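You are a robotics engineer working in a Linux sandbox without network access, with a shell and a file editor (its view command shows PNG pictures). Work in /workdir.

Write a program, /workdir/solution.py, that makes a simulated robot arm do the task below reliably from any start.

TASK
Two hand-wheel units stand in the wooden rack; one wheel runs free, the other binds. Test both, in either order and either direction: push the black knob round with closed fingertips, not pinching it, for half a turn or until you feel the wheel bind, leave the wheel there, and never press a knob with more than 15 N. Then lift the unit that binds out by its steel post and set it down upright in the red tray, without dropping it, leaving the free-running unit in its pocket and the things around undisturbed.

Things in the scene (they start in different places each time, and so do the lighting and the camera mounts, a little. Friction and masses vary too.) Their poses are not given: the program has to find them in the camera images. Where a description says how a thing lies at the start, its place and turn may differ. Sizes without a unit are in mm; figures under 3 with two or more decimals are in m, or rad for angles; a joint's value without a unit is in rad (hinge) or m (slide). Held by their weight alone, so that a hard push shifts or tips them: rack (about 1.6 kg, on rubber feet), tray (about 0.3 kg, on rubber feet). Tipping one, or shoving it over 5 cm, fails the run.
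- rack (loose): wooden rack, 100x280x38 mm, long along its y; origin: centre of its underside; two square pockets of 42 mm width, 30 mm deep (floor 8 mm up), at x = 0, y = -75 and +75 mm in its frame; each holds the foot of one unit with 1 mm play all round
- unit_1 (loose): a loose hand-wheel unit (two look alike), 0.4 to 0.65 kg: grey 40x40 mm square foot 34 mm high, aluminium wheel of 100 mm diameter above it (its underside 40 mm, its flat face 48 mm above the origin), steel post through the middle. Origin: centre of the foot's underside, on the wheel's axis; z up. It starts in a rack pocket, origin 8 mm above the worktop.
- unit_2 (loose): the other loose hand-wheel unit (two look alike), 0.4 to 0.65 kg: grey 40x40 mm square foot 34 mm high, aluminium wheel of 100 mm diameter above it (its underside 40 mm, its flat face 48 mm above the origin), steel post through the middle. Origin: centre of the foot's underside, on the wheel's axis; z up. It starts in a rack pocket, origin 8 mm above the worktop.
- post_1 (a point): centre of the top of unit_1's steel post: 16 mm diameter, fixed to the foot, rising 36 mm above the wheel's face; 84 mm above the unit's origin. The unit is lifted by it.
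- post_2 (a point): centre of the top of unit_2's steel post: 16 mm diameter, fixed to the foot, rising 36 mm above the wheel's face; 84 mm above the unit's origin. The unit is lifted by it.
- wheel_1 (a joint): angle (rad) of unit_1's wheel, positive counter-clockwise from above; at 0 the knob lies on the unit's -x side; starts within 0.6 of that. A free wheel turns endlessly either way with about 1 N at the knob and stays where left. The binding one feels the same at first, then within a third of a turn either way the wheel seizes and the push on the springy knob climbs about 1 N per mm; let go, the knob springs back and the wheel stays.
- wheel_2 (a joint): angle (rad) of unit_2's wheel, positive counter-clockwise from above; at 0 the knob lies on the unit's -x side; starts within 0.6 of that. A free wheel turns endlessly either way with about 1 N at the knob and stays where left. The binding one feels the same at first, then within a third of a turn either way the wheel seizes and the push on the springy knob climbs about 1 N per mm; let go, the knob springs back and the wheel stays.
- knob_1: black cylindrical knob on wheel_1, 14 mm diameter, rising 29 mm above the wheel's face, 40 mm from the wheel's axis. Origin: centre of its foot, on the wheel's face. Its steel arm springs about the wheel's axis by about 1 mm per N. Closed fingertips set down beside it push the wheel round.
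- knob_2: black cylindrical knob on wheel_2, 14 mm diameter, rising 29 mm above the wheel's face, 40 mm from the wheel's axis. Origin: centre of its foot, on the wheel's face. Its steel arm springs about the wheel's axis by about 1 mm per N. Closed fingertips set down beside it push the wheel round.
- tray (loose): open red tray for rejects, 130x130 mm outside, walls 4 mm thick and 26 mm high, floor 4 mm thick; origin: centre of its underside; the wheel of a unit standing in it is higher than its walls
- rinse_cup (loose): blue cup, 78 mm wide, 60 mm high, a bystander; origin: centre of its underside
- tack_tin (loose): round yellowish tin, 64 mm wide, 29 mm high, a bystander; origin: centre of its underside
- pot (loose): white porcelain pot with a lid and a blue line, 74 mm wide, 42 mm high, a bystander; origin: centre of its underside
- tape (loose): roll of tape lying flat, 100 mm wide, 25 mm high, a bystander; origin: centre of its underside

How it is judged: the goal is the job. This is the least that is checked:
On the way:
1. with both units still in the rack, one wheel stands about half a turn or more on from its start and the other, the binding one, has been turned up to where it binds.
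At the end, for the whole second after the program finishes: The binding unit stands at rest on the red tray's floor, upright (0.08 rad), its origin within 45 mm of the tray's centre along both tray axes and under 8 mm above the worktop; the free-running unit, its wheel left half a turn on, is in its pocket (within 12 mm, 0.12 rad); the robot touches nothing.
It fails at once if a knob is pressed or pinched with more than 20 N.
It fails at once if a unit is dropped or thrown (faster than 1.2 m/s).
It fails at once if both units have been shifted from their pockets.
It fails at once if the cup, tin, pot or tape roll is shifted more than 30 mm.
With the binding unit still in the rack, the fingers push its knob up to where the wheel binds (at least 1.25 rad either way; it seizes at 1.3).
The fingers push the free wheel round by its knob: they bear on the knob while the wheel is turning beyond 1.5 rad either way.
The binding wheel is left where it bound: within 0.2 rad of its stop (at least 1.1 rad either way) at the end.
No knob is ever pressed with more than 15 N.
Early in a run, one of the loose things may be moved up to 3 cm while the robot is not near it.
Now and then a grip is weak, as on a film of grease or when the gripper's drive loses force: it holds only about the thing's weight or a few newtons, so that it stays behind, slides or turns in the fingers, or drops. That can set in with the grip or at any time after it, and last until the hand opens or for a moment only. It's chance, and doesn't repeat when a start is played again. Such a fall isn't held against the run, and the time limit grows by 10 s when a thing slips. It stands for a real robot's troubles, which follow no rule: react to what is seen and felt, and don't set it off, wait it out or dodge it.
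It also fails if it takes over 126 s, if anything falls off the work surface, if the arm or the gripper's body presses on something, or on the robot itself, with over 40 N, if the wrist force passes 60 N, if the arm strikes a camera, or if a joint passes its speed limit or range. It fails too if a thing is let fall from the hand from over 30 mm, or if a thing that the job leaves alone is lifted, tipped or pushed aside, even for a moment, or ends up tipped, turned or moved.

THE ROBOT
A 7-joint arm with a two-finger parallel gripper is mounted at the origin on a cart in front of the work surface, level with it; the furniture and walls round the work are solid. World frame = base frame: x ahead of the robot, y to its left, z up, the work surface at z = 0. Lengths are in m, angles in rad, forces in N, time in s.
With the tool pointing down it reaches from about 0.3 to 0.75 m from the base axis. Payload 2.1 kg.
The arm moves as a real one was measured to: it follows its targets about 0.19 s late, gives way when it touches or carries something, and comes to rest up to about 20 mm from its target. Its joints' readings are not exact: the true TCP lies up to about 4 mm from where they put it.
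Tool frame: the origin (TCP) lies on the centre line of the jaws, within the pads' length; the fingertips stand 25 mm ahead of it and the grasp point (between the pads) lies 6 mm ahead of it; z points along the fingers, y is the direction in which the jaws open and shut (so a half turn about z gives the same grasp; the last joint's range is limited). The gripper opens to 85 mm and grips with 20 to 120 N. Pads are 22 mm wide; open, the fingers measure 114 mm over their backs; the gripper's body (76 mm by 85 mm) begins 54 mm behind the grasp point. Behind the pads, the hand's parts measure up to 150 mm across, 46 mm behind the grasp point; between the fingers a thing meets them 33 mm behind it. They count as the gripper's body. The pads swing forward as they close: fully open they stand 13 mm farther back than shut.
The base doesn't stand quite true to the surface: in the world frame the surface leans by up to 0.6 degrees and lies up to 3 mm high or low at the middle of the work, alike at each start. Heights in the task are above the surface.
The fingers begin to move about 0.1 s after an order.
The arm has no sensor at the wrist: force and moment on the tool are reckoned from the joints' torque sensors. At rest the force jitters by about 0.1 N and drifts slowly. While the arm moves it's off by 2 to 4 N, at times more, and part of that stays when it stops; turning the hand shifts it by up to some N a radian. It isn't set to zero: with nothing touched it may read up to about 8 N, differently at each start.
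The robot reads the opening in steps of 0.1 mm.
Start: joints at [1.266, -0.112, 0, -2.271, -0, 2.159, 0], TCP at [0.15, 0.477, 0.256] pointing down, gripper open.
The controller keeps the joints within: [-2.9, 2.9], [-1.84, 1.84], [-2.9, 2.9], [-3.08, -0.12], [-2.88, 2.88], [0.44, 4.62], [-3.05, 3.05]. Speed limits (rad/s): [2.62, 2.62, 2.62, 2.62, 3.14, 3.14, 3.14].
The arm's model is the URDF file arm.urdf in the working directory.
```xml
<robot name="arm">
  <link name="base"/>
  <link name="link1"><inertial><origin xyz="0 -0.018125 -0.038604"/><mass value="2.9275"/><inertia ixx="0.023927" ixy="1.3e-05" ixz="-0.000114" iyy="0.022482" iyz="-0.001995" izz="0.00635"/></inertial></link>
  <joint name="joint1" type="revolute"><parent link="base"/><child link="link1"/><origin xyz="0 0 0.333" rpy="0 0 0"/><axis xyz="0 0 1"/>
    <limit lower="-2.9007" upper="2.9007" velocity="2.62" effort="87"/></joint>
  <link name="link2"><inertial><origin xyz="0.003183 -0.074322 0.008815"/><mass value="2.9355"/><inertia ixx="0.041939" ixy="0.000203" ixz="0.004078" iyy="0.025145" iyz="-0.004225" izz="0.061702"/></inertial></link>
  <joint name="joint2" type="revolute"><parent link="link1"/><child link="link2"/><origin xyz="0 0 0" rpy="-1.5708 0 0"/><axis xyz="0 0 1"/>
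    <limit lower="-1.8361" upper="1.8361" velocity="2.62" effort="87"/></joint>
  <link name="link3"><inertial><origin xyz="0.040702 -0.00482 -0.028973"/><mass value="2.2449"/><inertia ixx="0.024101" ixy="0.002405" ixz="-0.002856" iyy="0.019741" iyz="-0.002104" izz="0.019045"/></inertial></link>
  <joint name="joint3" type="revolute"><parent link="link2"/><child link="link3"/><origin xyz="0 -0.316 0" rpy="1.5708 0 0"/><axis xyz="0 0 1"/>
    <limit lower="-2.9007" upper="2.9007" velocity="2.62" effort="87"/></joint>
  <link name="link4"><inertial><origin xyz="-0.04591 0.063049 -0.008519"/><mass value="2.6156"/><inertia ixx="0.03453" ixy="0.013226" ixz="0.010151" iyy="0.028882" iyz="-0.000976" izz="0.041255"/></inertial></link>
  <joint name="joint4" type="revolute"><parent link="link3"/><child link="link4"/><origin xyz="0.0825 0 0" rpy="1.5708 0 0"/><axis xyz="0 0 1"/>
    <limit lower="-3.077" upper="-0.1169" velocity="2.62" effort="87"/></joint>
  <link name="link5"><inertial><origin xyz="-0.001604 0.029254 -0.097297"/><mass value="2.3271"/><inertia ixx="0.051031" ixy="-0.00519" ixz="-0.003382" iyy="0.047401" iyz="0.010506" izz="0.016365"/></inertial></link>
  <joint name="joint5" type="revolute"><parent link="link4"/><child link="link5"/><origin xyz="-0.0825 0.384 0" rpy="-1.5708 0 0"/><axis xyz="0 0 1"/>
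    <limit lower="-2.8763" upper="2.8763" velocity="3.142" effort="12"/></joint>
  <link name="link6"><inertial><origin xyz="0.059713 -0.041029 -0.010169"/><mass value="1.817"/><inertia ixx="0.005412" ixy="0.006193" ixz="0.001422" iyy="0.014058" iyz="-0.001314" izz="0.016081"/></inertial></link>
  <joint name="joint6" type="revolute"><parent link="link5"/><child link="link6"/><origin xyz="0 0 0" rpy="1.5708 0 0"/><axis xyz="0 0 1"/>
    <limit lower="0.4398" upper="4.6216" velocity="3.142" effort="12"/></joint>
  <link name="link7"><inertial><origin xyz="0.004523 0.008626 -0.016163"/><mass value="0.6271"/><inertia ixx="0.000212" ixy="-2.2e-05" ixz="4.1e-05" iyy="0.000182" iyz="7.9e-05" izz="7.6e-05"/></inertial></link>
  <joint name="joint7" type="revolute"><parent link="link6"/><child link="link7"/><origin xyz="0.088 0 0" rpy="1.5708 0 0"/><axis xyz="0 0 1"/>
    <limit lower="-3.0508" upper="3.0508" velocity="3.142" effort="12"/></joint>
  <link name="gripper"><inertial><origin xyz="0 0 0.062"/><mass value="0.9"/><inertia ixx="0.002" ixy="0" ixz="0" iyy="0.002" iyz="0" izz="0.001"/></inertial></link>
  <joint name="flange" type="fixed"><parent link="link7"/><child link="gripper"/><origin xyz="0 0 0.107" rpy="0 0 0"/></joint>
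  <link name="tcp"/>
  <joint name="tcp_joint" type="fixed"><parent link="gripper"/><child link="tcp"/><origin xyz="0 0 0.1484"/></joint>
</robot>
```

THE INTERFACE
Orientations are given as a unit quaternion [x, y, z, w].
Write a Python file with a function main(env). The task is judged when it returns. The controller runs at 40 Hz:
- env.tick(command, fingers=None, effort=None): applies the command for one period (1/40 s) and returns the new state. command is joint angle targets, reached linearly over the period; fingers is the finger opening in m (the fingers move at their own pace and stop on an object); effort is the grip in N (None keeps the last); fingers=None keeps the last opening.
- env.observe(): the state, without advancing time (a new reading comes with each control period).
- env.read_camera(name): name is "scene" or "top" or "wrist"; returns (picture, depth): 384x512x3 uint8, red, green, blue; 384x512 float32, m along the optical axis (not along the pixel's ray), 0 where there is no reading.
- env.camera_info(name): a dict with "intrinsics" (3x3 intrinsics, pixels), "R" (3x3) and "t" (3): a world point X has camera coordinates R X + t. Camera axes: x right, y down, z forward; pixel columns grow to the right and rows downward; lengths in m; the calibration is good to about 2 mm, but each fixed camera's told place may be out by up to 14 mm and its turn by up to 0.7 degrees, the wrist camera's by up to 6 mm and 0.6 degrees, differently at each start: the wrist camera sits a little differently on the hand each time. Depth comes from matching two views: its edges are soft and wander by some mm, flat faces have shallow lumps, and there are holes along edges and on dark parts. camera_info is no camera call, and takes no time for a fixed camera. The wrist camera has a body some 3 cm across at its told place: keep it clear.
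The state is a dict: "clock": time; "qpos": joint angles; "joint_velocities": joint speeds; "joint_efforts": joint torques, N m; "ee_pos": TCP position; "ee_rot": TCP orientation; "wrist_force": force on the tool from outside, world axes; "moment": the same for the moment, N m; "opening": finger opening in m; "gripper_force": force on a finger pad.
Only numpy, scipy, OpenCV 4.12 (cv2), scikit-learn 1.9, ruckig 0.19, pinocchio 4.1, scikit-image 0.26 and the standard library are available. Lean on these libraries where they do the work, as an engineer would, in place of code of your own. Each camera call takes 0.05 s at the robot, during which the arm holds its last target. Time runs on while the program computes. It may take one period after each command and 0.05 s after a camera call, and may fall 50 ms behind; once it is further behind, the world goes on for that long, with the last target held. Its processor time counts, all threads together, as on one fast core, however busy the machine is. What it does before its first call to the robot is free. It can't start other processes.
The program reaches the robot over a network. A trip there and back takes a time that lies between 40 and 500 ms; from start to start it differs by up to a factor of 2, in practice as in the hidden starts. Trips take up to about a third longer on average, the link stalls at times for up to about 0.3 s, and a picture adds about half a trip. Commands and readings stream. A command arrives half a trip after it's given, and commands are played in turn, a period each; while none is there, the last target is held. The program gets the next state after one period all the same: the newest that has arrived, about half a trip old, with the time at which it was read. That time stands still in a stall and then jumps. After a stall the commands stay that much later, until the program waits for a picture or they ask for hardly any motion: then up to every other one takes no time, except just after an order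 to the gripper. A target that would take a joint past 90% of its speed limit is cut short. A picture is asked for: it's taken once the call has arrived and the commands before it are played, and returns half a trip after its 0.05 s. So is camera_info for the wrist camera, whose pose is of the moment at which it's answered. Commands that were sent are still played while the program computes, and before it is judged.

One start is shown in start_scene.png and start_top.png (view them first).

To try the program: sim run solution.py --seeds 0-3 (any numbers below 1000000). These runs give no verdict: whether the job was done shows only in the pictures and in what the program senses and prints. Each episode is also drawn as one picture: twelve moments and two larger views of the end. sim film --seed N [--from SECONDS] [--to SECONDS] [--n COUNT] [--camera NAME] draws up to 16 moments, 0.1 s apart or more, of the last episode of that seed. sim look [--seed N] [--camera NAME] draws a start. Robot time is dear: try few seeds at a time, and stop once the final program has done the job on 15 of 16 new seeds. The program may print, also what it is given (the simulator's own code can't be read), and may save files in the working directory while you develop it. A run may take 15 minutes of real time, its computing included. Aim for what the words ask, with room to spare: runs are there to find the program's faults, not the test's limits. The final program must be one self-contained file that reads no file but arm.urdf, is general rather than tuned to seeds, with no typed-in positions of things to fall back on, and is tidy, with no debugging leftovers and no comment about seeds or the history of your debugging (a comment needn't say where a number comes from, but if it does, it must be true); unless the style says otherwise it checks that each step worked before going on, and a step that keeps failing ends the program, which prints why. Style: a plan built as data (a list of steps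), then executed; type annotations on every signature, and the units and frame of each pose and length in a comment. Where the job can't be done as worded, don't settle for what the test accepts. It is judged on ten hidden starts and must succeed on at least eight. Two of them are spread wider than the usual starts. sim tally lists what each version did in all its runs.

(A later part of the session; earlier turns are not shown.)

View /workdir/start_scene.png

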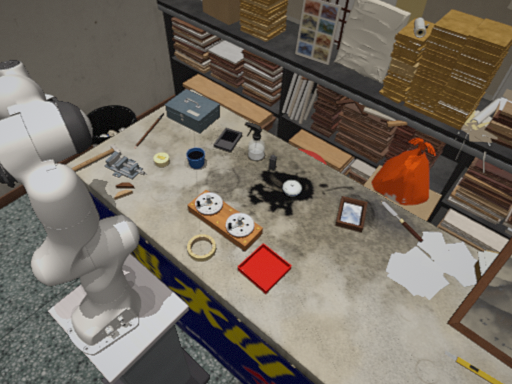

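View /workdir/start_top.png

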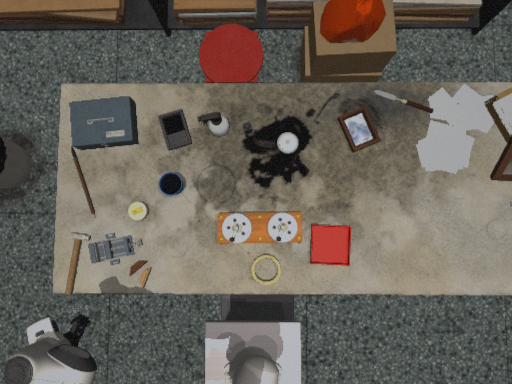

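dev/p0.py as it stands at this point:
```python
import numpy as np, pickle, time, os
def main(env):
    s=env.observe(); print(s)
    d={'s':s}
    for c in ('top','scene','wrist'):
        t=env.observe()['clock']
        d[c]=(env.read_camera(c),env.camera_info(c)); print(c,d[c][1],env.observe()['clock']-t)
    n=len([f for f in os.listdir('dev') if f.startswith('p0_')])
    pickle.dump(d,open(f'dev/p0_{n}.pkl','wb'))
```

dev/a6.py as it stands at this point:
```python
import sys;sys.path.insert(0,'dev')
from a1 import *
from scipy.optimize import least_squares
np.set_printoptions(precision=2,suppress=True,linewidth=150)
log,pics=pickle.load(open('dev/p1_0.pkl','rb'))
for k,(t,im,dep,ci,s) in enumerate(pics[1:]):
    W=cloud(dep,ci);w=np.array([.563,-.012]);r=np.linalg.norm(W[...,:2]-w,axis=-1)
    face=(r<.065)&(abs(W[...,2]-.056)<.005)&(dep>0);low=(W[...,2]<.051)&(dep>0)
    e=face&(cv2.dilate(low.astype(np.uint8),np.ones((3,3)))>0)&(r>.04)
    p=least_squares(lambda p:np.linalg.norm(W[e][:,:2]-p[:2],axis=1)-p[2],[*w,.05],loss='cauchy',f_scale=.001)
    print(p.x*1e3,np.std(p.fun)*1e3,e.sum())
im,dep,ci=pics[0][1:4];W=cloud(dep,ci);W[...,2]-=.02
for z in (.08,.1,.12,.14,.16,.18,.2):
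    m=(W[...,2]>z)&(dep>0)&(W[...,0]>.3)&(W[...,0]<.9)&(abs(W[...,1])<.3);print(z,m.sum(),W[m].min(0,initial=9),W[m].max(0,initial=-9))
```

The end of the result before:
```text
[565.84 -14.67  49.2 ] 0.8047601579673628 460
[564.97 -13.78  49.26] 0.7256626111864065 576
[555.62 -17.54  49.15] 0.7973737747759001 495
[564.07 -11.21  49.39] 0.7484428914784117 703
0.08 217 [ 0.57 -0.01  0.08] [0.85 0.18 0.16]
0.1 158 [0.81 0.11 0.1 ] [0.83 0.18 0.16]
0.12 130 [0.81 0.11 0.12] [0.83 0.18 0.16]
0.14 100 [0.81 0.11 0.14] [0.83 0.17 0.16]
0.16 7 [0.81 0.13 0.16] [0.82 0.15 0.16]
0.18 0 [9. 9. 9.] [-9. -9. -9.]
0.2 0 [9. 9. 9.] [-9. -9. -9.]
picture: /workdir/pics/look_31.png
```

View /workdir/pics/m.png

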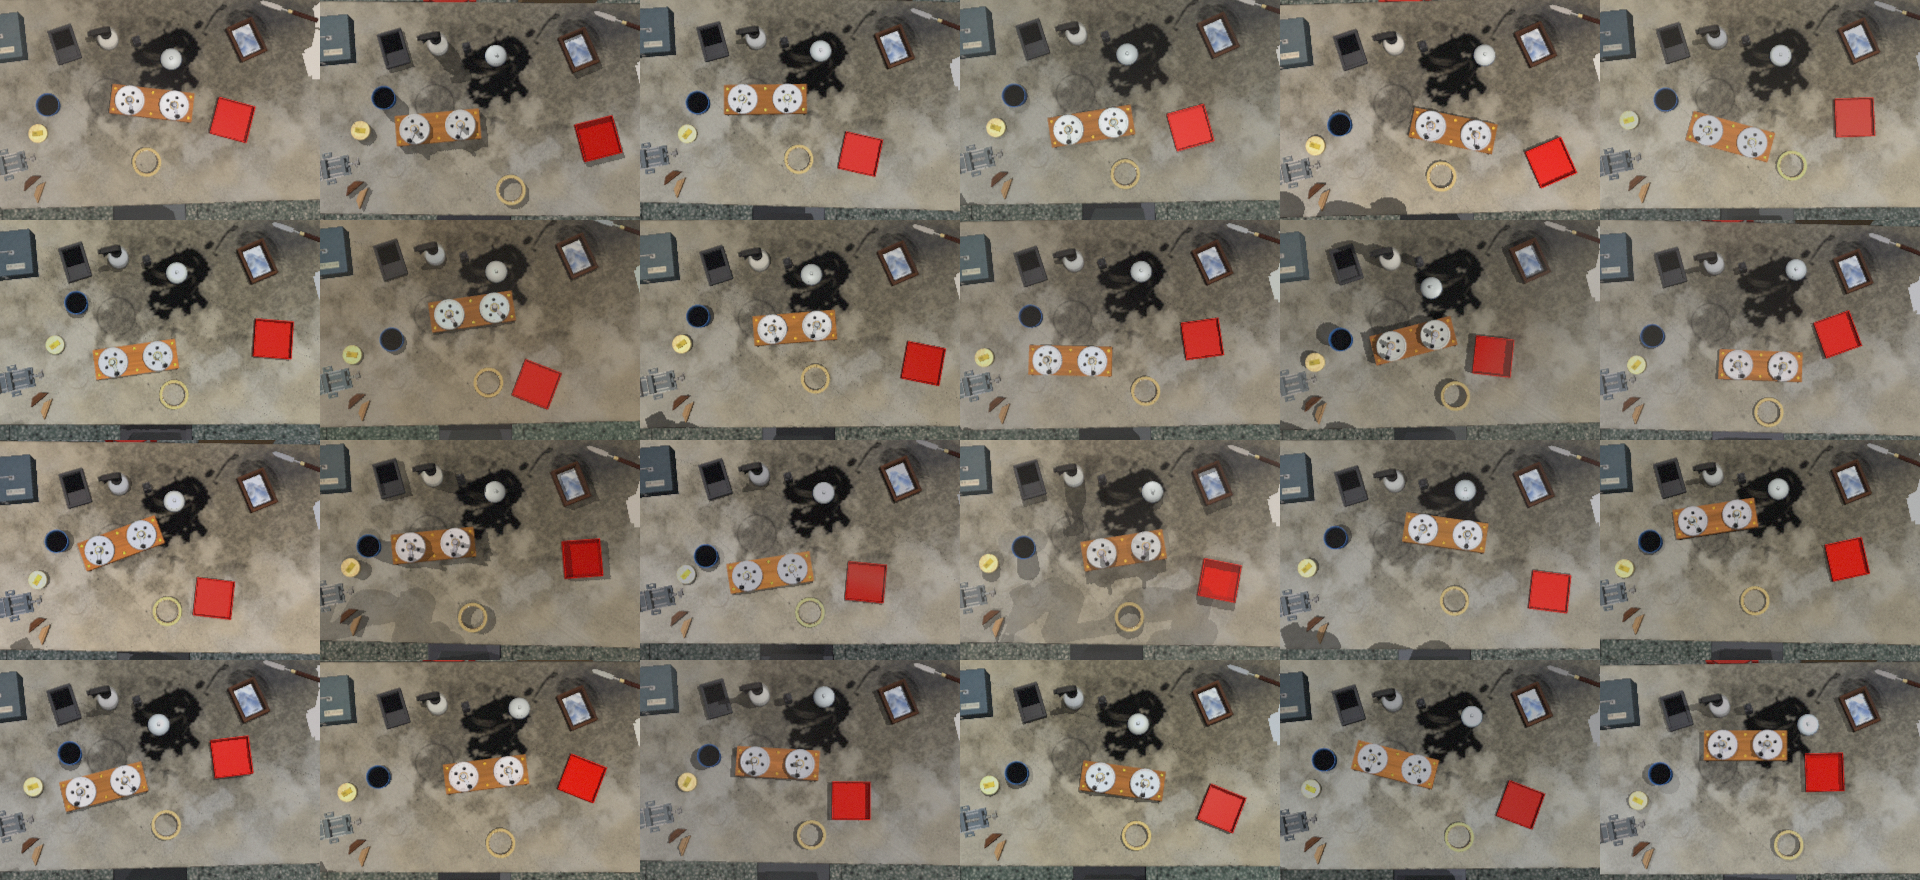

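```bash
cd /workdir; cat > solution.py <<'E'
"""Test two hand-wheel units by pushing their knobs round; put the one that binds in the red tray.

Units are m, rad, N and s. Positions are in the world frame (the robot's base) unless a comment
says "tool frame". A Pose is [x, y, z, yaw, tilt_x, tilt_y] of the TCP in the world frame: the tool
points down with its x axis at azimuth `yaw`, and is then leaned by the rotation vector
(tilt_x, tilt_y, 0). The job is the list PLAN at the end of this file.
"""
from __future__ import annotations

from collections.abc import Callable, Iterator
from dataclasses import dataclass, field
from functools import partial
from typing import Any

import cv2
import numpy as np
import pinocchio as pin
import ruckig
from scipy import ndimage
from scipy.optimize import least_squares
from scipy.spatial.transform import Rotation
from skimage.graph import route_through_array

Array = np.ndarray
Pose = np.ndarray

PERIOD = 1 / 40  # s, control period
UP = np.array([0.0, 0.0, 1.0])  # world frame

# The things (m; heights are above a unit's wheel face unless said otherwise).
RACK_SIZE = (0.100, 0.280)  # rack frame, x and y
POCKET_SPACING = 0.150
FACE_ABOVE_FOOT = 0.048
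FACE_IN_RACK = 0.056  # above the worktop
WHEEL_RADIUS = 0.050
POST_HEIGHT = 0.036
POST_WIDTH = 0.016
KNOB_HEIGHT = 0.029
KNOB_RADIUS = 0.007
KNOB_ORBIT = 0.040  # from the wheel's axis
TRAY_WIDTH = 0.130
SEIZE_ANGLE = 1.3  # rad from the wheel's zero, either way
UNIT_WEIGHT = 5.2  # N, mid-range

# The hand (m, tool frame, fingers shut).
TIP_Z = 0.025
PAD_REAR_Z = -0.0125
PAD_HALF_WIDTH = 0.011  # along x

# The arm's impedance and dry friction, fitted to logged motion in free air.
JOINT_STIFFNESS = np.array([40.0, 32.0, 24.1, 38.5, 49.7, 39.6, 20.1])  # N m / rad
TOOL_STIFFNESS = np.array([305.0] * 3 + [13.8] * 3)  # N / m and N m / rad, world axes
JOINT_FRICTION = np.array([0.56, 0.98, 0.37, 1.17, 0.94, 1.27, 0.64])  # N m
JOINT_BIAS = np.array([-0.20, 0.38, 0.09, -1.13, 0.07, -0.31, 0.04])  # N m
SAG_FORCE = 3.5  # N, downward at the TCP
WRIST_RANGE = 2.75  # rad, the part of the last joint's range that is used, either way

# Testing a wheel.
TIP_CLEARANCE = 0.011  # m, fingertips above the wheel face
SET_DOWN_GAP = 0.009  # m, between pad and knob along the knob's orbit
PUSH_SPEED = 0.020  # m/s along the orbit
FEEL_SPEED = 0.008  # m/s along the orbit, where the wheel may seize
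FEEL_ZONE = (0.95, 1.65)  # rad from the wheel's zero
BIND_FORCE = 4.0  # N, rise of the push that counts as binding
TURN_MARGIN = 0.15  # rad beyond half a turn

# Moving a unit.
GRIP_FORCE = 80.0  # N
GRASP_OPENING = 0.040  # m
GRASP_CLEARANCE = 0.007  # m, fingertips above the wheel face
CARRY_HEIGHT = 0.056  # m, foot above the worktop
PLACE_TOLERANCE = 0.030  # m, from the tray's centre

# Looking (m).
SURVEY_HEIGHT = 0.30  # TCP above the world's z = 0
LOOK_HEIGHT = 0.095  # TCP above the wheel face
LOOK_OFFSET = 0.040  # TCP past the wheel's axis along tool x, so that the fingers hide nothing

# Maps of the worktop (m, world x and y; axis 0 of a map is x).
MAP_ORIGIN = np.array([0.15, -0.70])
MAP_CELL = 0.005
MAP_SHAPE = (150, 280)


class StepFailed(Exception):
    """A step did not have the effect that it should."""


def require(condition: bool, reason: str) -> None:
    if not condition:
        raise StepFailed(reason)


# ---------------------------------------------------------------- geometry

def wrap(angle: float, near: float = 0.0) -> float:
    """The angle (rad) equivalent to `angle` that is closest to `near`."""
    return near + (angle - near + np.pi) % (2 * np.pi) - np.pi


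def heading(angle: float) -> Array:
    """Horizontal unit vector at an azimuth (rad, world frame)."""
    return np.array([np.cos(angle), np.sin(angle), 0.0])


def azimuth(vector: Array) -> float:
    """Azimuth (rad) of a vector in the world frame."""
    return float(np.arctan2(vector[1], vector[0]))


def make_pose(position: Array, yaw: float, axis: Array = UP) -> Pose:
    """Pose with the TCP at `position` (m, world) and the tool pointing against `axis` (world)."""
    tilt = np.cross(UP, axis) / np.sinc(np.arccos(min(axis[2], 1.0)) / np.pi)
    return np.r_[position, yaw, tilt[:2]]


def pose_rotation(pose: Pose) -> Array:
    """Rotation from the tool frame to the world frame."""
    down = np.column_stack([heading(pose[3]), heading(pose[3] - np.pi / 2), -UP])
    return pin.exp3(np.r_[pose[4:], 0.0]) @ down


def shifted(pose: Pose, offset: Array) -> Pose:
    """`pose` moved by `offset` (m, world)."""
    return pose + np.r_[offset, 0.0, 0.0, 0.0]


def progress(speed: float, acceleration: float) -> Iterator[float]:
    """A smooth run from 0 to 1, one value a period; the limits are in 1/s and 1/s^2."""
    request, trajectory = ruckig.InputParameter(1), ruckig.Trajectory(1)
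    request.current_position, request.target_position = [0.0], [1.0]
    request.max_velocity, request.max_acceleration = [speed], [acceleration]
    request.max_jerk = [8 * acceleration]
    ruckig.Ruckig(1).calculate(request, trajectory)
    for time in np.arange(PERIOD, trajectory.duration + PERIOD, PERIOD):
        yield trajectory.at_time(min(time, trajectory.duration))[0][0]


# ---------------------------------------------------------------- the arm

class Arm:
    """Streams TCP poses to the robot, making up for its joints' friction and for its load."""

    def __init__(self, env: Any) -> None:
        self.env = env
        self.model = pin.buildModelFromUrdf("arm.urdf")
        self.data = self.model.createData()
        self.tcp = self.model.getFrameId("tcp")
        self.state = env.observe()
        self.joints = np.array(self.state["qpos"])  # rad, where the joints are meant to be
        self.pose = make_pose(self.position, azimuth(self.rotation[:, 0]))  # where the TCP is meant to be
        self.trim = np.zeros(3)  # m, world: added to the pose to cancel the error seen at rest
        self.sliding = np.zeros(7)  # -1..1, the way each joint last moved
        self.load = 0.0  # N, weight in the hand
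        self.opening: float | None = None  # m
        self.grip: float | None = None  # N
        self.trip = 0.5  # s, network round trip; an upper bound until it has been measured

    @property
    def position(self) -> Array:
        """Measured TCP position (m, world)."""
        return np.array(self.state["ee_pos"])

    @property
    def rotation(self) -> Array:
        """Measured rotation from the tool frame to the world frame."""
        return Rotation.from_quat(self.state["ee_rot"]).as_matrix()

    @property
    def force(self) -> Array:
        """Force on the tool (N, world axes), with the sensors' unknown offset."""
        return np.array(self.state["wrist_force"])

    def jacobian(self, joints: Array) -> Array:
        return pin.computeFrameJacobian(self.model, self.data, joints, self.tcp, pin.LOCAL_WORLD_ALIGNED)

    def solve(self, pose: Pose, joints: Array) -> Array | None:
        """Joint angles (rad) near `joints` for a pose, with joint 3 at zero; None if out of reach."""
        rotation = pose_rotation(pose)
        for _ in range(20):
            pin.framesForwardKinematics(self.model, self.data, joints)
            now = self.data.oMf[self.tcp]
            error = np.r_[pose[:3] - now.translation, pin.log3(rotation @ now.rotation.T), -joints[2]]
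            if np.abs(error).max() < 1e-6:
                room = np.minimum(joints - self.model.lowerPositionLimit, self.model.upperPositionLimit - joints)
                return joints if room.min() > 0.1 else None
            step = np.linalg.solve(np.vstack([self.jacobian(joints), np.eye(7)[2]]), error)
            joints = joints + step / max(1.0, np.abs(step).max() / 0.5)
        return None

    def send(self, pose: Pose) -> None:
        """Aim at `pose` for one period."""
        joints = self.solve(shifted(pose, self.trim), self.joints)
        require(joints is not None, f"the pose {np.round(pose, 3)} is out of reach")
        self.sliding = np.clip(self.sliding + np.clip((joints - self.joints) / 2e-4, -0.4, 0.4), -1, 1)
        jacobian = self.jacobian(joints)
        stiffness = np.diag(JOINT_STIFFNESS) + jacobian.T * TOOL_STIFFNESS @ jacobian
        torque = JOINT_FRICTION * self.sliding + JOINT_BIAS + jacobian[2] * (SAG_FORCE + self.load)
        self.pose, self.joints = pose, joints
        self.state = self.env.tick(joints + np.linalg.solve(stiffness, torque), self.opening, self.grip)

    def hold(self, seconds: float) -> None:
        for _ in range(round(seconds / PERIOD)):
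            self.send(self.pose)

    def move(self, goal: Pose, speed: float = 0.30, watch: Callable[[], None] | None = None) -> None:
        """Go straight to `goal` at up to `speed` (m/s), calling `watch` after every period."""
        start, change = self.pose, goal - self.pose
        span = max(np.linalg.norm(change[:3]), 0.2 * abs(change[3]), 0.5 * np.linalg.norm(change[4:]), 1e-3)  # m
        for share in progress(speed / span, max(2 * speed, 0.15) / span):
            self.send(start + share * change)
            if watch:
                watch()

    def rest(self) -> None:
        """Wait until the readings show the arm at rest after the last command."""
        self.hold(self.trip + 0.3)
        for _ in range(30):
            if np.abs(self.state["joint_velocities"]).max() < 0.005:
                return
            self.send(self.pose)

    def settle(self, tolerance: float) -> None:
        """Trim until the TCP rests within `tolerance` (m) of its pose."""
        self.rest()
        for _ in range(3):
            error = self.pose[:3] - self.position  # m, world
            if np.linalg.norm(error) < tolerance:
                return
            for _ in range(6):
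                self.trim += error / 6
                self.send(self.pose)
            self.rest()
        require(np.linalg.norm(self.pose[:3] - self.position) < 3 * tolerance, "the arm does not reach its pose")

    def bear(self, load: float) -> None:
        """Take on or shed weight (N) gradually."""
        for self.load in np.linspace(self.load, load, 12):
            self.send(self.pose)

    def set_fingers(self, opening: float, grip: float = 30.0) -> None:
        """Order an opening (m) and grip (N) and wait until the fingers have stopped."""
        self.opening, self.grip = opening, grip
        self.hold(self.trip + 0.3)
        for _ in range(12):
            before = self.state["opening"]
            self.hold(0.15)
            if abs(self.state["opening"] - before) < 3e-4:
                return

    def contact_guard(self, limit: float) -> Callable[[], None]:
        """A watch that fails once the force has changed by `limit` (N) from what it is now."""
        start, change = self.force, np.zeros(3)

        def watch() -> None:
            change[:] += 0.25 * (self.force - start - change)
            require(np.linalg.norm(change) < limit, "the hand met something")

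        return watch


# ---------------------------------------------------------------- seeing

@dataclass
class View:
    """A picture with a point for each pixel."""
    colour: Array  # RGB
    depth: Array  # m along the optical axis, 0 where unknown
    points: Array  # m, world; NaN where unknown
    focal: float  # pixels


@dataclass
class Unit:
    """A hand-wheel unit as seen."""
    centre: Array  # m, world: centre of the wheel's face
    axis: Array  # unit vector, world: along the post
    knob: Array  # unit vector, world: from the axis to the knob


def make_view(colour: Array, depth: Array, intrinsics: Array, rotation: Array, origin: Array) -> View:
    """`rotation` turns camera axes into world axes; `origin` (m, world) is the camera's place."""
    depth = cv2.medianBlur(depth, 3)
    rows, columns = np.indices(depth.shape)
    rays = np.dstack([columns, rows, np.ones_like(rows)]) @ (rotation @ np.linalg.inv(intrinsics)).T
    return View(colour, depth, origin + rays * np.where(depth > 0, depth, np.nan)[..., None], intrinsics[0, 0])


class WristCamera:
    """The wrist camera, posed from the joint readings."""

    def __init__(self, arm: Arm) -> None:
        self.arm = arm
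        asked = arm.env.observe()["clock"]
        info = arm.env.camera_info("wrist")
        arm.state = arm.env.observe()
        arm.trip = float(np.clip(arm.state["clock"] - asked, 0.1, 0.6))
        self.intrinsics = np.array(info["intrinsics"])
        to_world = np.array(info["R"]).T
        self.rotation = arm.rotation.T @ to_world  # camera axes to tool axes
        self.origin = arm.rotation.T @ (-to_world @ info["t"] - arm.position)  # m, tool frame

    def look(self) -> View:
        """Take a picture with the arm at rest."""
        arm = self.arm
        for pause in (0.45, 0.2, 0.2):
            arm.hold(pause)
            colour, depth = arm.env.read_camera("wrist")
            arm.state = arm.env.observe()
            if np.abs(arm.state["joint_velocities"]).max() < 0.02:
                break
        return make_view(colour, depth, self.intrinsics, arm.rotation @ self.rotation,
                         arm.position + arm.rotation @ self.origin)

    def in_tool_frame(self, view: View) -> Array:
        """The known points (m, tool frame) of a picture just taken."""
        return (view.points[view.depth > 0] - self.arm.position) @ self.arm.rotation

    def calibrate(self) -> None:
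        """Correct the camera's place on the hand so that it sees the shut pads where they are."""
        x, y, z = self.in_tool_frame(self.look()).T
        fingers = (np.abs(x) < 0.025) & (np.abs(y) < 0.025) & (np.abs(z - 0.007) < 0.007)
        require(fingers.sum() > 100, "the fingertips are not in the wrist picture")
        middle = np.median(y[fingers])
        pads = np.abs(y - middle) < 0.004
        side = np.median(x[fingers & pads])
        rear = pads & (np.abs(x - side - 0.010) < 0.007) & (np.abs(z - PAD_REAR_Z) < 0.010)
        require(rear.sum() > 10, "the pads' rear end is not in the wrist picture")
        error = np.array([side + PAD_HALF_WIDTH, middle, np.median(z[rear]) - PAD_REAR_Z])  # m, tool frame
        require(np.linalg.norm(error) < 0.012, "the pads are not where they should be in the wrist picture")
        self.origin -= error


def height_map(points: Array) -> Array:
    """The highest z (m) of the points (m, world) in each map cell; -inf where there is none."""
    points = points[np.isfinite(points[..., 2])]
    cells = np.rint((points[:, :2] - MAP_ORIGIN) / MAP_CELL).astype(int)
    inside = np.all((cells >= 0) & (cells < MAP_SHAPE), axis=1)
    heights = np.full(MAP_SHAPE, -np.inf)
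    np.maximum.at(heights, tuple(cells[inside].T), points[inside, 2])
    return heights


def map_distance(point: Array) -> Array:
    """Horizontal distance (m) of each map cell from `point` (m, world)."""
    return np.linalg.norm(MAP_ORIGIN + MAP_CELL * np.dstack(np.indices(MAP_SHAPE)) - point[:2], axis=2)


def level(view: View) -> None:
    """Shift a fixed camera's heights so that the worktop is at z = 0."""
    x, y, z = np.moveaxis(view.points, 2, 0)
    sample = view.points[(x > 0.3) & (np.hypot(x, y) < 0.85) & (np.abs(z) < 0.08)][::10]
    require(len(sample) > 200, "the worktop is not in the top picture")
    basis = np.c_[sample[:, :2], np.ones(len(sample))]
    a, b, c = least_squares(lambda plane: basis @ plane - sample[:, 2], [0, 0, np.median(sample[:, 2])],
                            loss="cauchy", f_scale=0.003).x
    view.points[..., 2] -= a * x + b * y + c


def find_rack(view: View) -> Array:
    """Centre (m, world) of the raised patch that best matches the rack's outline."""
    heights = height_map(view.points)
    raised = ((heights > 0.028) & (heights < 0.11)).astype(np.float32)
    offsets = MAP_CELL * (np.dstack(np.indices((71, 71))) - 35)  # m, world axes
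    scores = []
    for turn in np.arange(0, np.pi, np.pi / 24):
        outside = (np.abs(offsets @ pin.exp3(turn * UP)[:2, :2]) - np.array(RACK_SIZE) / 2).max(axis=2)  # m
        template = np.select([outside < 0, outside < 0.025], [1.0, -1.0]) / (outside < 0).sum()
        scores.append(cv2.filter2D(raised, -1, template, borderType=cv2.BORDER_CONSTANT))
    score = np.max(scores, axis=0) * (map_distance(np.zeros(2)) < 0.8)
    require(score.max() > 0.55, "the rack is not in the top picture")
    return np.r_[MAP_ORIGIN + MAP_CELL * np.array(np.unravel_index(score.argmax(), MAP_SHAPE)), 0.0]


def find_tray(view: View) -> Array:
    """Centre (m, world) of the top of the red tray's floor."""
    hue, saturation, _ = cv2.split(cv2.cvtColor(view.colour, cv2.COLOR_RGB2HSV))
    red = view.points[((hue < 7) | (hue > 170)) & (saturation > 110) & (np.abs(view.points[..., 2]) < 0.045)]
    patches, count = ndimage.label(ndimage.binary_opening(np.isfinite(height_map(red)), np.ones((2, 2))))
    require(count > 0, "nothing red is in the picture")
    cells = np.argwhere(patches == 1 + np.bincount(patches.ravel())[1:].argmax())
    middle, sides, _ = cv2.minAreaRect(cells.astype(np.float32))
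    require(np.abs(MAP_CELL * np.array(sides) - TRAY_WIDTH).max() < 0.025, "the red patch is not the tray's size")
    centre = MAP_ORIGIN + MAP_CELL * np.array(middle)
    floor = np.linalg.norm(red[:, :2] - centre, axis=1) < 0.045
    require(floor.any(), "the tray's floor is hidden")
    return np.r_[centre, np.median(red[floor, 2])]


def fit_unit(points: Array, face: Array) -> Unit | None:
    """The unit whose wheel face is the masked part of an image of points (m, world), if it is one."""
    sample = points[face][::4]
    for _ in range(3):
        origin = sample.mean(axis=0)
        axes = np.linalg.svd(sample - origin, full_matrices=False)[2]
        off_plane = np.abs((sample - origin) @ axes[2])
        sample = sample[off_plane <= np.percentile(off_plane, 85)]
    axes[2] *= np.sign(axes[2, 2])
    local = (points - origin) @ axes.T  # m, in the face's plane and above it
    flat, height = local[..., :2], local[..., 2]
    rim = flat[(np.abs(height) < 0.005) & ndimage.binary_dilation(height < -0.005)
               & ndimage.binary_dilation(face, iterations=6)]
    if len(rim) < 60:
        return None
    circle = least_squares(lambda c: np.linalg.norm(rim - c, axis=1) - WHEEL_RADIUS, np.zeros(2),
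                           loss="cauchy", f_scale=0.002)
    radius = np.linalg.norm(flat - circle.x, axis=2)
    post = (radius < 0.012) & (np.abs(height - POST_HEIGHT) < 0.006)
    knob = (np.abs(radius - KNOB_ORBIT) < 0.011) & (np.abs(height - KNOB_HEIGHT) < 0.005)
    if np.median(np.abs(circle.fun)) > 0.0025 or post.sum() < 20 or knob.sum() < 15:
        return None
    to_knob = (np.median(flat[knob], axis=0) - circle.x) @ axes[:2]
    return Unit(origin + circle.x @ axes[:2], axes[2], to_knob / np.linalg.norm(to_knob))


def find_units(view: View) -> list[Unit]:
    """All units in a wrist picture: smooth discs of the wheel's size that bear a post and a knob."""
    pixel = view.depth / view.focal  # m, a pixel's width on the surface
    step = cv2.morphologyEx(view.depth, cv2.MORPH_GRADIENT, np.ones((3, 3)))  # m
    patches, _ = ndimage.label((step < 6 * pixel) & (view.points[..., 2] > 0.012))
    share = np.bincount(patches.ravel(), pixel.ravel() ** 2) / (np.pi * WHEEL_RADIUS ** 2)
    units = []
    for label, box in enumerate(ndimage.find_objects(patches), start=1):
        if 0.25 < share[label] < 1.3:
            window = tuple(slice(max(side.start - 70, 0), side.stop + 70) for side in box)
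            units.append(fit_unit(view.points[window], patches[window] == label))
    return [unit for unit in units if unit]


def plan_route(heights: Array, start: Array, goal: Array, other_unit: Array) -> Array:
    """A path (m, world x and y) for a carried unit that keeps over bare worktop where it can.

    `heights` is a map (m above the worktop); the three points are in m, world.
    """
    heights = np.where(map_distance(start) < WHEEL_RADIUS + 0.01, 0.0, heights)
    cost = 1.0 + 2.0 * np.isinf(heights)
    for taller_than, berth, weight in ((0.015, 0.06, 6.0), (0.048, 0.08, 100.0)):  # m, m, relative cost
        room = MAP_CELL * ndimage.distance_transform_edt(heights < taller_than)
        cost += weight * np.clip(1 - room / berth, 0, 1)
    cost += 300.0 * np.clip(1 - map_distance(other_unit) / 0.13, 0, 1)
    cost += 1000.0 * (np.abs(map_distance(np.zeros(2)) - 0.535) > 0.215)
    ends = [tuple(np.rint((point[:2] - MAP_ORIGIN) / MAP_CELL).astype(int)) for point in (start, goal)]
    path = MAP_ORIGIN + MAP_CELL * np.array(route_through_array(cost, *ends)[0], dtype=float)
    path = np.pad(np.vstack([start[:2], path, goal[:2]]), ((16, 16), (0, 0)), mode="edge")
    return ndimage.gaussian_filter1d(path, 4, axis=0, mode="nearest")


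# ---------------------------------------------------------------- the job's state

@dataclass
class Wheel:
    """What is known of one unit and its test. Angles are counted in the direction of the push."""
    unit: Unit
    zero: float  # rad, world: the knob's azimuth at wheel angle 0
    direction: float  # +1 for counter-clockwise from above, -1 for clockwise
    start: float  # rad, wheel angle before the test
    angle: float  # rad, wheel angle as last seen
    binds: bool | None = None

    def angle_of(self, vector: Array, near: float) -> float:
        """The wheel angle (rad) closest to `near` at which the knob lies along `vector` (world)."""
        return wrap(self.direction * (azimuth(vector) - self.zero), near)


@dataclass
class Job:
    arm: Arm
    camera: WristCamera
    rack: Array | None = None  # m, world: the rack's centre
    tray: Array | None = None  # m, world: centre of the tray's floor
    worktop: float = 0.0  # m, world z of the worktop at the rack
    wheels: list[Wheel] = field(default_factory=list)
    heights: Array | None = None  # m above the worktop, a map
    reject: Array | None = None  # m, world: where the binding unit's wheel was last known to be
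    keeper: Array | None = None  # m, world: centre of the free wheel's face
    hang: float = 0.0  # m, tool frame z of the held unit's wheel face


# ---------------------------------------------------------------- shared moves

def survey(job: Job, point: Array) -> View:
    """A wrist picture from high above `point` (m, world)."""
    yaw = azimuth(point)
    job.arm.move(make_pose(np.r_[point[:2], SURVEY_HEIGHT] + 0.02 * heading(yaw), yaw), speed=0.4)
    return job.camera.look()


def inspect(job: Job, centre: Array, yaw: float) -> Unit:
    """Look closely, with the hand at `yaw` (rad), at the unit expected at `centre` (m, world)."""
    job.arm.move(make_pose(centre + LOOK_HEIGHT * UP + LOOK_OFFSET * heading(yaw), yaw))
    near = [unit for unit in find_units(job.camera.look()) if np.linalg.norm(unit.centre - centre) < 0.05]
    require(len(near) == 1, "the unit is not where it was expected")
    return near[0]


def withdraw(job: Job, distance: float) -> None:
    """Draw the hand back along its own axis by `distance` (m)."""
    job.arm.move(shifted(job.arm.pose, -distance * pose_rotation(job.arm.pose)[:, 2]), speed=0.15)


# ---------------------------------------------------------------- steps: finding the things

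def locate_from_above(job: Job) -> None:
    colour, depth = job.arm.env.read_camera("top")
    info = job.arm.env.camera_info("top")
    to_world = np.array(info["R"]).T
    view = make_view(colour, depth, np.array(info["intrinsics"]), to_world, -to_world @ info["t"])
    level(view)
    job.rack, job.tray = find_rack(view), find_tray(view)


def calibrate_camera(job: Job) -> None:
    job.arm.opening, job.arm.grip = 0.0, 30.0
    job.arm.move(make_pose(np.r_[job.rack[:2], SURVEY_HEIGHT], azimuth(job.rack)), speed=0.4)
    job.camera.calibrate()


def locate_wheels(job: Job) -> None:
    """Find both units. A wheel starts within an eighth of a turn of its zero, which is square to the rack."""
    units = sorted(find_units(survey(job, job.rack)), key=lambda unit: -unit.centre[1])
    require(len(units) == 2, f"{len(units)} units are seen in the rack")
    along = units[0].centre - units[1].centre  # m, world
    require(abs(np.linalg.norm(along) - POCKET_SPACING) < 0.008, "the units are not spaced like the pockets")
    job.rack = (units[0].centre + units[1].centre) / 2
    job.worktop = job.rack[2] - FACE_IN_RACK
    job.wheels = []
    for unit in units:
        angle = wrap(4 * (azimuth(unit.knob) - azimuth(along))) / 4
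        job.wheels.append(Wheel(unit, azimuth(unit.knob) - angle, np.copysign(1.0, angle), abs(angle), abs(angle)))


def map_the_way(job: Job) -> None:
    """Measure the tray, and the heights of everything round it and round the rack."""
    at_tray = survey(job, job.tray)
    job.tray = find_tray(at_tray)
    points = np.vstack([at_tray.points, survey(job, job.rack).points])[::2, ::2]
    job.heights = height_map(points[points[..., 2] < SURVEY_HEIGHT - 0.1]) - job.worktop


# ---------------------------------------------------------------- steps: testing a wheel

def pushing_pose(wheel: Wheel, angle: float) -> Pose:
    """The pose at which the side of the shut pads touches the knob at a wheel angle (rad).

    Tool x points along the push. The hand turns with the wheel, except in the zone where the wheel
    may seize, because turning shifts the force reading.
    """
    centre = wheel.unit.centre
    facing = np.interp(angle, [-1.0, 0.0, *FEEL_ZONE, 2.6, 5.0], [-1.0, 0.0, SEIZE_ANGLE, SEIZE_ANGLE, 2.6, 5.0])
    halfway = wheel.start + np.pi / 2
    yaw = wrap(wheel.zero + wheel.direction * (halfway + np.pi / 2), azimuth(centre))
    yaw = np.clip(yaw + wheel.direction * (facing - halfway),
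                  azimuth(centre) - WRIST_RANGE, azimuth(centre) + WRIST_RANGE)
    knob = centre + KNOB_ORBIT * heading(wheel.zero + wheel.direction * angle)  # m, world
    return make_pose(knob - (KNOB_RADIUS + PAD_HALF_WIDTH) * heading(yaw) + (TIP_CLEARANCE + TIP_Z) * UP, yaw)


def push_round(arm: Arm, wheel: Wheel, angle: float) -> tuple[float, float]:
    """Push from `angle` (rad) through the half turn or until the push rises, then back off the knob.

    Returns the farthest wheel angle (rad) that the pads reached and the last rise of the push (N).
    """
    goal = wheel.start + np.pi + TURN_MARGIN
    reached, forces = [angle], [arm.force]  # rad and N (world axes), one for each reading

    def advance(to: float) -> float:
        """Aim at a wheel angle (rad); return how far (N) the push exceeds that of some 10 mm earlier."""
        arm.send(pushing_pose(wheel, to))
        ahead = arm.rotation[:, 0]
        radial = arm.position + (KNOB_RADIUS + PAD_HALF_WIDTH) * ahead - wheel.unit.centre  # m, world
        reached.append(wheel.angle_of(radial, reached[-1]))
        forces.append(arm.force)
        outward = heading(azimuth(radial))
        stray = (radial @ outward - KNOB_ORBIT) * outward + (arm.position[2] - arm.pose[2]) * UP  # m, world
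        arm.trim -= 0.6 * PERIOD * stray
        behind = KNOB_ORBIT * (reached[-1] - np.array(reached))  # m
        earlier = np.abs(behind - 0.011) < 0.004
        baseline = np.mean(np.array(forces)[earlier] if earlier.sum() > 5 else forces[:40], axis=0)
        return float((baseline - np.mean(forces[-8:], axis=0)) @ ahead)

    speed, rise = 0.0, 0.0  # m/s, N
    while angle < goal and rise < BIND_FORCE:
        feeling = angle > FEEL_ZONE[0] and reached[-1] < FEEL_ZONE[1]
        speed += np.clip((FEEL_SPEED if feeling else PUSH_SPEED) - speed, -0.002, 0.002)
        angle += speed * PERIOD / KNOB_ORBIT
        rise = advance(angle)
    clear = (reached[-1] if rise >= BIND_FORCE else angle) - 0.012 / KNOB_ORBIT
    for _ in range(0 if rise >= BIND_FORCE else 12):
        advance(angle)
    for share in progress(2.0, 8.0):
        advance(angle + share * (clear - angle))
    for _ in range(round((arm.trip + 0.2) / PERIOD)):
        advance(clear)
    return max(reached), rise


def test_wheel(job: Job, index: int) -> None:
    """Push one wheel round, and confirm by eye what was felt."""
    arm, wheel = job.arm, job.wheels[index]
    wheel.unit = inspect(job, wheel.unit.centre, pushing_pose(wheel, wheel.angle)[3])
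    wheel.angle = wheel.angle_of(wheel.unit.knob, wheel.angle)
    behind = wheel.angle - SET_DOWN_GAP / KNOB_ORBIT  # rad
    down = pushing_pose(wheel, behind)
    above = shifted(down, (POST_HEIGHT - TIP_CLEARANCE + 0.010) * UP)
    arm.move(shifted(above, 0.01 * UP), speed=0.15)
    arm.move(above, speed=0.05)
    arm.settle(0.002)
    try:
        arm.move(down, speed=0.03, watch=arm.contact_guard(7.0))
        arm.settle(0.002)
        farthest, rise = push_round(arm, wheel, behind)
    finally:
        withdraw(job, 0.05)
    wheel.angle = farthest
    wheel.unit = inspect(job, wheel.unit.centre, arm.pose[3])
    wheel.angle = wheel.angle_of(wheel.unit.knob, farthest)
    spring = KNOB_ORBIT * (farthest - wheel.angle)  # m
    print(f"  from {wheel.start:.2f} to {wheel.angle:.2f} rad; push rose {rise:.1f} N; "
          f"knob sprang back {1000 * spring:.1f} mm")
    if rise >= BIND_FORCE:
        require(abs(wheel.angle - SEIZE_ANGLE) < 0.15 and spring > 0.002, "the resistance was not the wheel binding")
    else:
        require(wheel.angle - wheel.start >= np.pi, "the wheel has not come half a turn")
    wheel.binds = rise >= BIND_FORCE


def choose_reject(job: Job) -> None:
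    require(sum(wheel.binds for wheel in job.wheels) == 1, "the tests do not show exactly one binding wheel")
    job.keeper, job.reject = (wheel.unit.centre for wheel in sorted(job.wheels, key=lambda wheel: wheel.binds))


# ---------------------------------------------------------------- steps: moving the binding unit

def holds_post(arm: Arm) -> bool:
    return abs(arm.state["opening"] - POST_WIDTH) < 0.004


def watch_grip(job: Job) -> None:
    """Fail if the post has left the fingers; else note where the unit is."""
    require(holds_post(job.arm), "the unit slipped out of the fingers")
    job.reject = job.arm.position + job.hang * job.arm.rotation[:, 2]


def measure_hang(job: Job) -> float:
    """Look at the held unit, update `job.hang`, and return how far (m) it has slid since the last look."""
    x, y, z = job.camera.in_tool_frame(job.camera.look()).T
    face = (x < -0.018) & (np.hypot(x, y) < 0.045) & (z > TIP_Z) & (z < TIP_Z + POST_HEIGHT + 0.005)
    watch_grip(job)
    require(face.sum() > 500, "the unit is not seen in the hand")
    before, job.hang = job.hang, float(np.median(z[face]))
    return job.hang - before


def grasp_pose(arm: Arm, unit: Unit) -> Pose:
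    """The grasp along the post that best keeps the jaws off the knob and the wrist camera up."""
    options = []
    for turn in np.linspace(-2.3, 2.3, 24):
        pose = make_pose(unit.centre + (GRASP_CLEARANCE + TIP_Z) * unit.axis, azimuth(unit.centre) + turn, unit.axis)
        rotation = pose_rotation(pose)
        if all(arm.solve(shifted(pose, back * unit.axis), arm.joints) is not None for back in (0.0, 0.06)):
            options.append((abs(rotation[:, 1] @ unit.knob) + 4 * rotation[2, 0] + 0.15 * abs(turn), pose))
    require(len(options) > 0, "the post cannot be reached")
    return min(options, key=lambda option: option[0])[1]


def find_reject(job: Job) -> Unit:
    """Search round the binding unit's last known place, with an empty hand."""
    for offset in ((0.0, 0.0, 0.0), (0.07, 0.07, 0.0), (-0.07, -0.07, 0.0)):  # m, world
        units = [unit for unit in find_units(survey(job, job.reject + offset))
                 if np.linalg.norm(unit.centre - job.keeper) > 0.04]
        if units:
            return min(units, key=lambda unit: np.linalg.norm(unit.centre - job.reject))
    raise StepFailed("the binding unit is not to be seen")


def grasp_reject(job: Job) -> None:
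    arm = job.arm
    arm.opening = GRASP_OPENING
    unit = find_reject(job)
    unit = inspect(job, unit.centre, grasp_pose(arm, unit)[3])
    job.reject, grasp = unit.centre, grasp_pose(arm, unit)
    arm.move(shifted(grasp, (POST_HEIGHT + 0.015) * unit.axis), speed=0.15)
    arm.move(shifted(grasp, POST_HEIGHT * unit.axis), speed=0.05)
    arm.settle(0.002)
    arm.move(grasp, speed=0.04, watch=arm.contact_guard(9.0))
    arm.settle(0.0015)
    arm.set_fingers(0.0, GRIP_FORCE)
    job.hang = GRASP_CLEARANCE + TIP_Z
    require(holds_post(arm), "the fingers did not close on the post")


def lift_reject(job: Job) -> None:
    """Lift straight up, first a little to see that the unit comes along."""
    arm, watch = job.arm, partial(watch_grip, job)
    arm.bear(UNIT_WEIGHT)
    arm.move(shifted(arm.pose, 0.014 * UP), speed=0.04, watch=watch)
    require(measure_hang(job) < 0.005, "the unit slides in the fingers")
    height = job.worktop + CARRY_HEIGHT + FACE_ABOVE_FOOT + job.hang  # m, world z of the TCP
    arm.move(np.r_[arm.pose[:2], max(height, arm.pose[2]), arm.pose[3:]], speed=0.06, watch=watch)
    arm.move(make_pose(arm.pose[:3], arm.pose[3]), watch=watch)


def carry_reject(job: Job) -> None:
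    arm = job.arm
    start = arm.pose
    path = plan_route(job.heights, start[:3], job.tray, job.keeper)
    along = np.r_[0.0, np.cumsum(np.linalg.norm(np.diff(path, axis=0), axis=1))]  # m
    length = max(along[-1], 0.01)  # m
    for share in progress(0.15 / length, 0.3 / length):
        place = [np.interp(share * length, along, coordinate) for coordinate in path.T]
        arm.send(np.r_[place, start[2:]])
        watch_grip(job)
    measure_hang(job)


def set_reject_down(job: Job) -> None:
    arm = job.arm
    standing = job.tray[2] + FACE_ABOVE_FOOT + job.hang  # m, world z of the TCP
    sag = arm.pose[2] - arm.position[2]  # m
    for height, speed in ((standing + 0.010, 0.08), (standing - 0.004, 0.02)):
        arm.move(np.r_[arm.pose[:2], height + sag, arm.pose[3:]], speed=speed, watch=partial(watch_grip, job))
    let_go(job)


def let_go(job: Job) -> None:
    """Let the unit's weight bear on what is under it, open the fingers and draw back."""
    job.arm.bear(0.0)
    job.arm.hold(0.2)
    job.arm.set_fingers(GRASP_OPENING)
    withdraw(job, 0.06)


def recover_grip(job: Job) -> None:
    """After a failed grasp or a slip, lower whatever is still held until it stands, and let go."""
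    arm = job.arm
    arm.rest()
    if holds_post(arm) and arm.load > 0:
        lag = arm.position[2] - arm.pose[2]  # m
        lowest = job.worktop + FACE_ABOVE_FOOT + TIP_Z - 0.01  # m, world z of the TCP
        while holds_post(arm) and arm.position[2] - arm.pose[2] < lag + 0.03 * (arm.trip + 0.3) + 0.005 \
                and arm.pose[2] > lowest:
            arm.send(shifted(arm.pose, -0.03 * PERIOD * UP))
    let_go(job)


def check_placed(job: Job) -> None:
    unit = inspect(job, job.reject, job.arm.pose[3])
    job.reject = unit.centre
    offset = unit.centre - FACE_ABOVE_FOOT * unit.axis - job.tray  # m, world: the foot from the floor's centre
    tilt = np.arccos(min(unit.axis[2], 1.0))  # rad
    print(f"  foot {np.round(1000 * offset, 1)} mm from the centre of the tray's floor; tilt {tilt:.3f} rad")
    require(np.hypot(*offset[:2]) < PLACE_TOLERANCE and abs(offset[2]) < 0.005 and tilt < 0.06,
            "the unit does not stand upright in the middle of the tray")


# ---------------------------------------------------------------- the plan

@dataclass(frozen=True)
class Step:
    name: str
    action: Callable[[Job], None]  # raises StepFailed unless it worked
    attempts: int = 3
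    recover: Callable[[Job], None] | None = None  # run after a failure
    resume_at: str | None = None  # the step to go on from after a failure; by default this one


PLAN = [
    Step("locate rack and tray", locate_from_above),
    Step("calibrate the wrist camera", calibrate_camera),
    Step("locate the wheels", locate_wheels, resume_at="locate rack and tray"),
    Step("test the left wheel", partial(test_wheel, index=0)),
    Step("test the right wheel", partial(test_wheel, index=1)),
    Step("choose the reject", choose_reject, attempts=1),
    Step("map the way to the tray", map_the_way),
    Step("grasp", grasp_reject, recover=recover_grip),
    Step("lift", lift_reject, recover=recover_grip, resume_at="grasp"),
    Step("carry", carry_reject, recover=recover_grip, resume_at="grasp"),
    Step("set down", set_reject_down, recover=recover_grip, resume_at="check the result"),
    Step("check the result", check_placed, resume_at="grasp"),
]


def execute(plan: list[Step], job: Job) -> None:
    """Run the steps in turn; give up, saying why, when one has used up its attempts."""
    names = [step.name for step in plan]
    failures = dict.fromkeys(names, 0)
    index = 0
    while index < len(plan):
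        step = plan[index]
        print(f"{job.arm.state['clock']:5.1f} s  {step.name}")
        try:
            step.action(job)
            index += 1
        except StepFailed as failure:
            print(f"  failed: {failure}")
            failures[step.name] += 1
            if step.recover:
                step.recover(job)
            require(failures[step.name] < step.attempts,
                    f"'{step.name}' failed {failures[step.name]} times, last because {failure}")
            index = names.index(step.resume_at or step.name)


def main(env: Any) -> None:
    arm = Arm(env)
    try:
        execute(PLAN, Job(arm, WristCamera(arm)))
        print(f"{arm.state['clock']:5.1f} s  done")
    except StepFailed as failure:
        print(f"Giving up: {failure}")
E
cat > dev/wrap.py <<'E'

import pickle as _pk, os as _os, traceback as _tb
_main=main
def main(env):
    log=[];pics=[];box={}
    oi=Arm.__init__
    def init(s,e): oi(s,e);box['a']=s
    Arm.__init__=init
    class E:
        def tick(s,q,f=None,e=None):
            st=env.tick(q,f,e);a=box['a'];log.append(('',a.pose.copy(),np.array(q),st,a.trim.copy(),float(a.load),a.joints.copy()));return st
        def observe(s): return env.observe()
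        def camera_info(s,n): return env.camera_info(n)
        def read_camera(s,n): return env.read_camera(n)
    omv=make_view
    def mv(*a):
        pics.append((len(log),[np.array(x) for x in a],box['a'].state));return omv(*a)
    globals()['make_view']=mv
    try: _main(E())
    except Exception: print(_tb.format_exc())
    finally:
        Arm.__init__=oi;globals()['make_view']=omv
        n=len([f for f in _os.listdir('dev/logs')]);print('log',n,'trip',box['a'].trip)
        _pk.dump((log,pics),open(f'dev/logs/{n}.pkl','wb'))
E
mkdir -p dev/logs
cat > dev/t1.py <<'E'
import sys;sys.path[:0]=['.','dev']
import solution as S,pickle,numpy as np,time
np.set_printoptions(precision=4,suppress=True)
def V(im,dep,ci): return S.make_view(im,dep,ci['intrinsics'],ci['R'].T,-ci['R'].T@ci['t'])
for n in (0,1):
    d=pickle.load(open(f'dev/p0_{n}.pkl','rb'));t=time.process_time();v=V(*d['top'][0],d['top'][1]);S.level(v);print(S.find_rack(v),S.find_tray(v),time.process_time()-t)
log,pics=pickle.load(open('dev/p1_0.pkl','rb'))
for _,im,dep,ci,s in pics[1:]:
    t=time.process_time();U=S.find_units(V(im,dep,ci));print(time.process_time()-t)
    for u in U:print('  ',u.centre,u.axis,S.azimuth(u.knob))
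print(len(list(S.progress(2,8))))
E
python dev/t1.py
```

```text
[0.59 0.13 0.  ] [ 0.5806 -0.2926  0.003 ] 0.242490804
[0.585 0.065 0.   ] [ 0.5622 -0.2109  0.005 ] 0.21463143400000018
0.12015993800000002
   [ 0.5661 -0.0149  0.0565] [-0.0016  0.0002  1.    ] 2.8638402894914545
   [0.5892 0.1343 0.0566] [-0.002  -0.0001  1.    ] -3.0377305454258825
0.10558671499999983
   [ 0.5656 -0.0138  0.0559] [ 0.0019 -0.0007  1.    ] 2.9110046277245956
0.08743460800000014
   [0.5785 0.1313 0.0558] [-0.0033  0.0065  1.    ] -2.9416846215232755
   [ 0.5549 -0.018   0.0565] [-0.0019  0.0038  1.    ] 2.855487473063016
0.11142373099999991
   [ 0.5642 -0.0111  0.0564] [0.0009 0.0005 1.    ] 2.926457326605919
35
```

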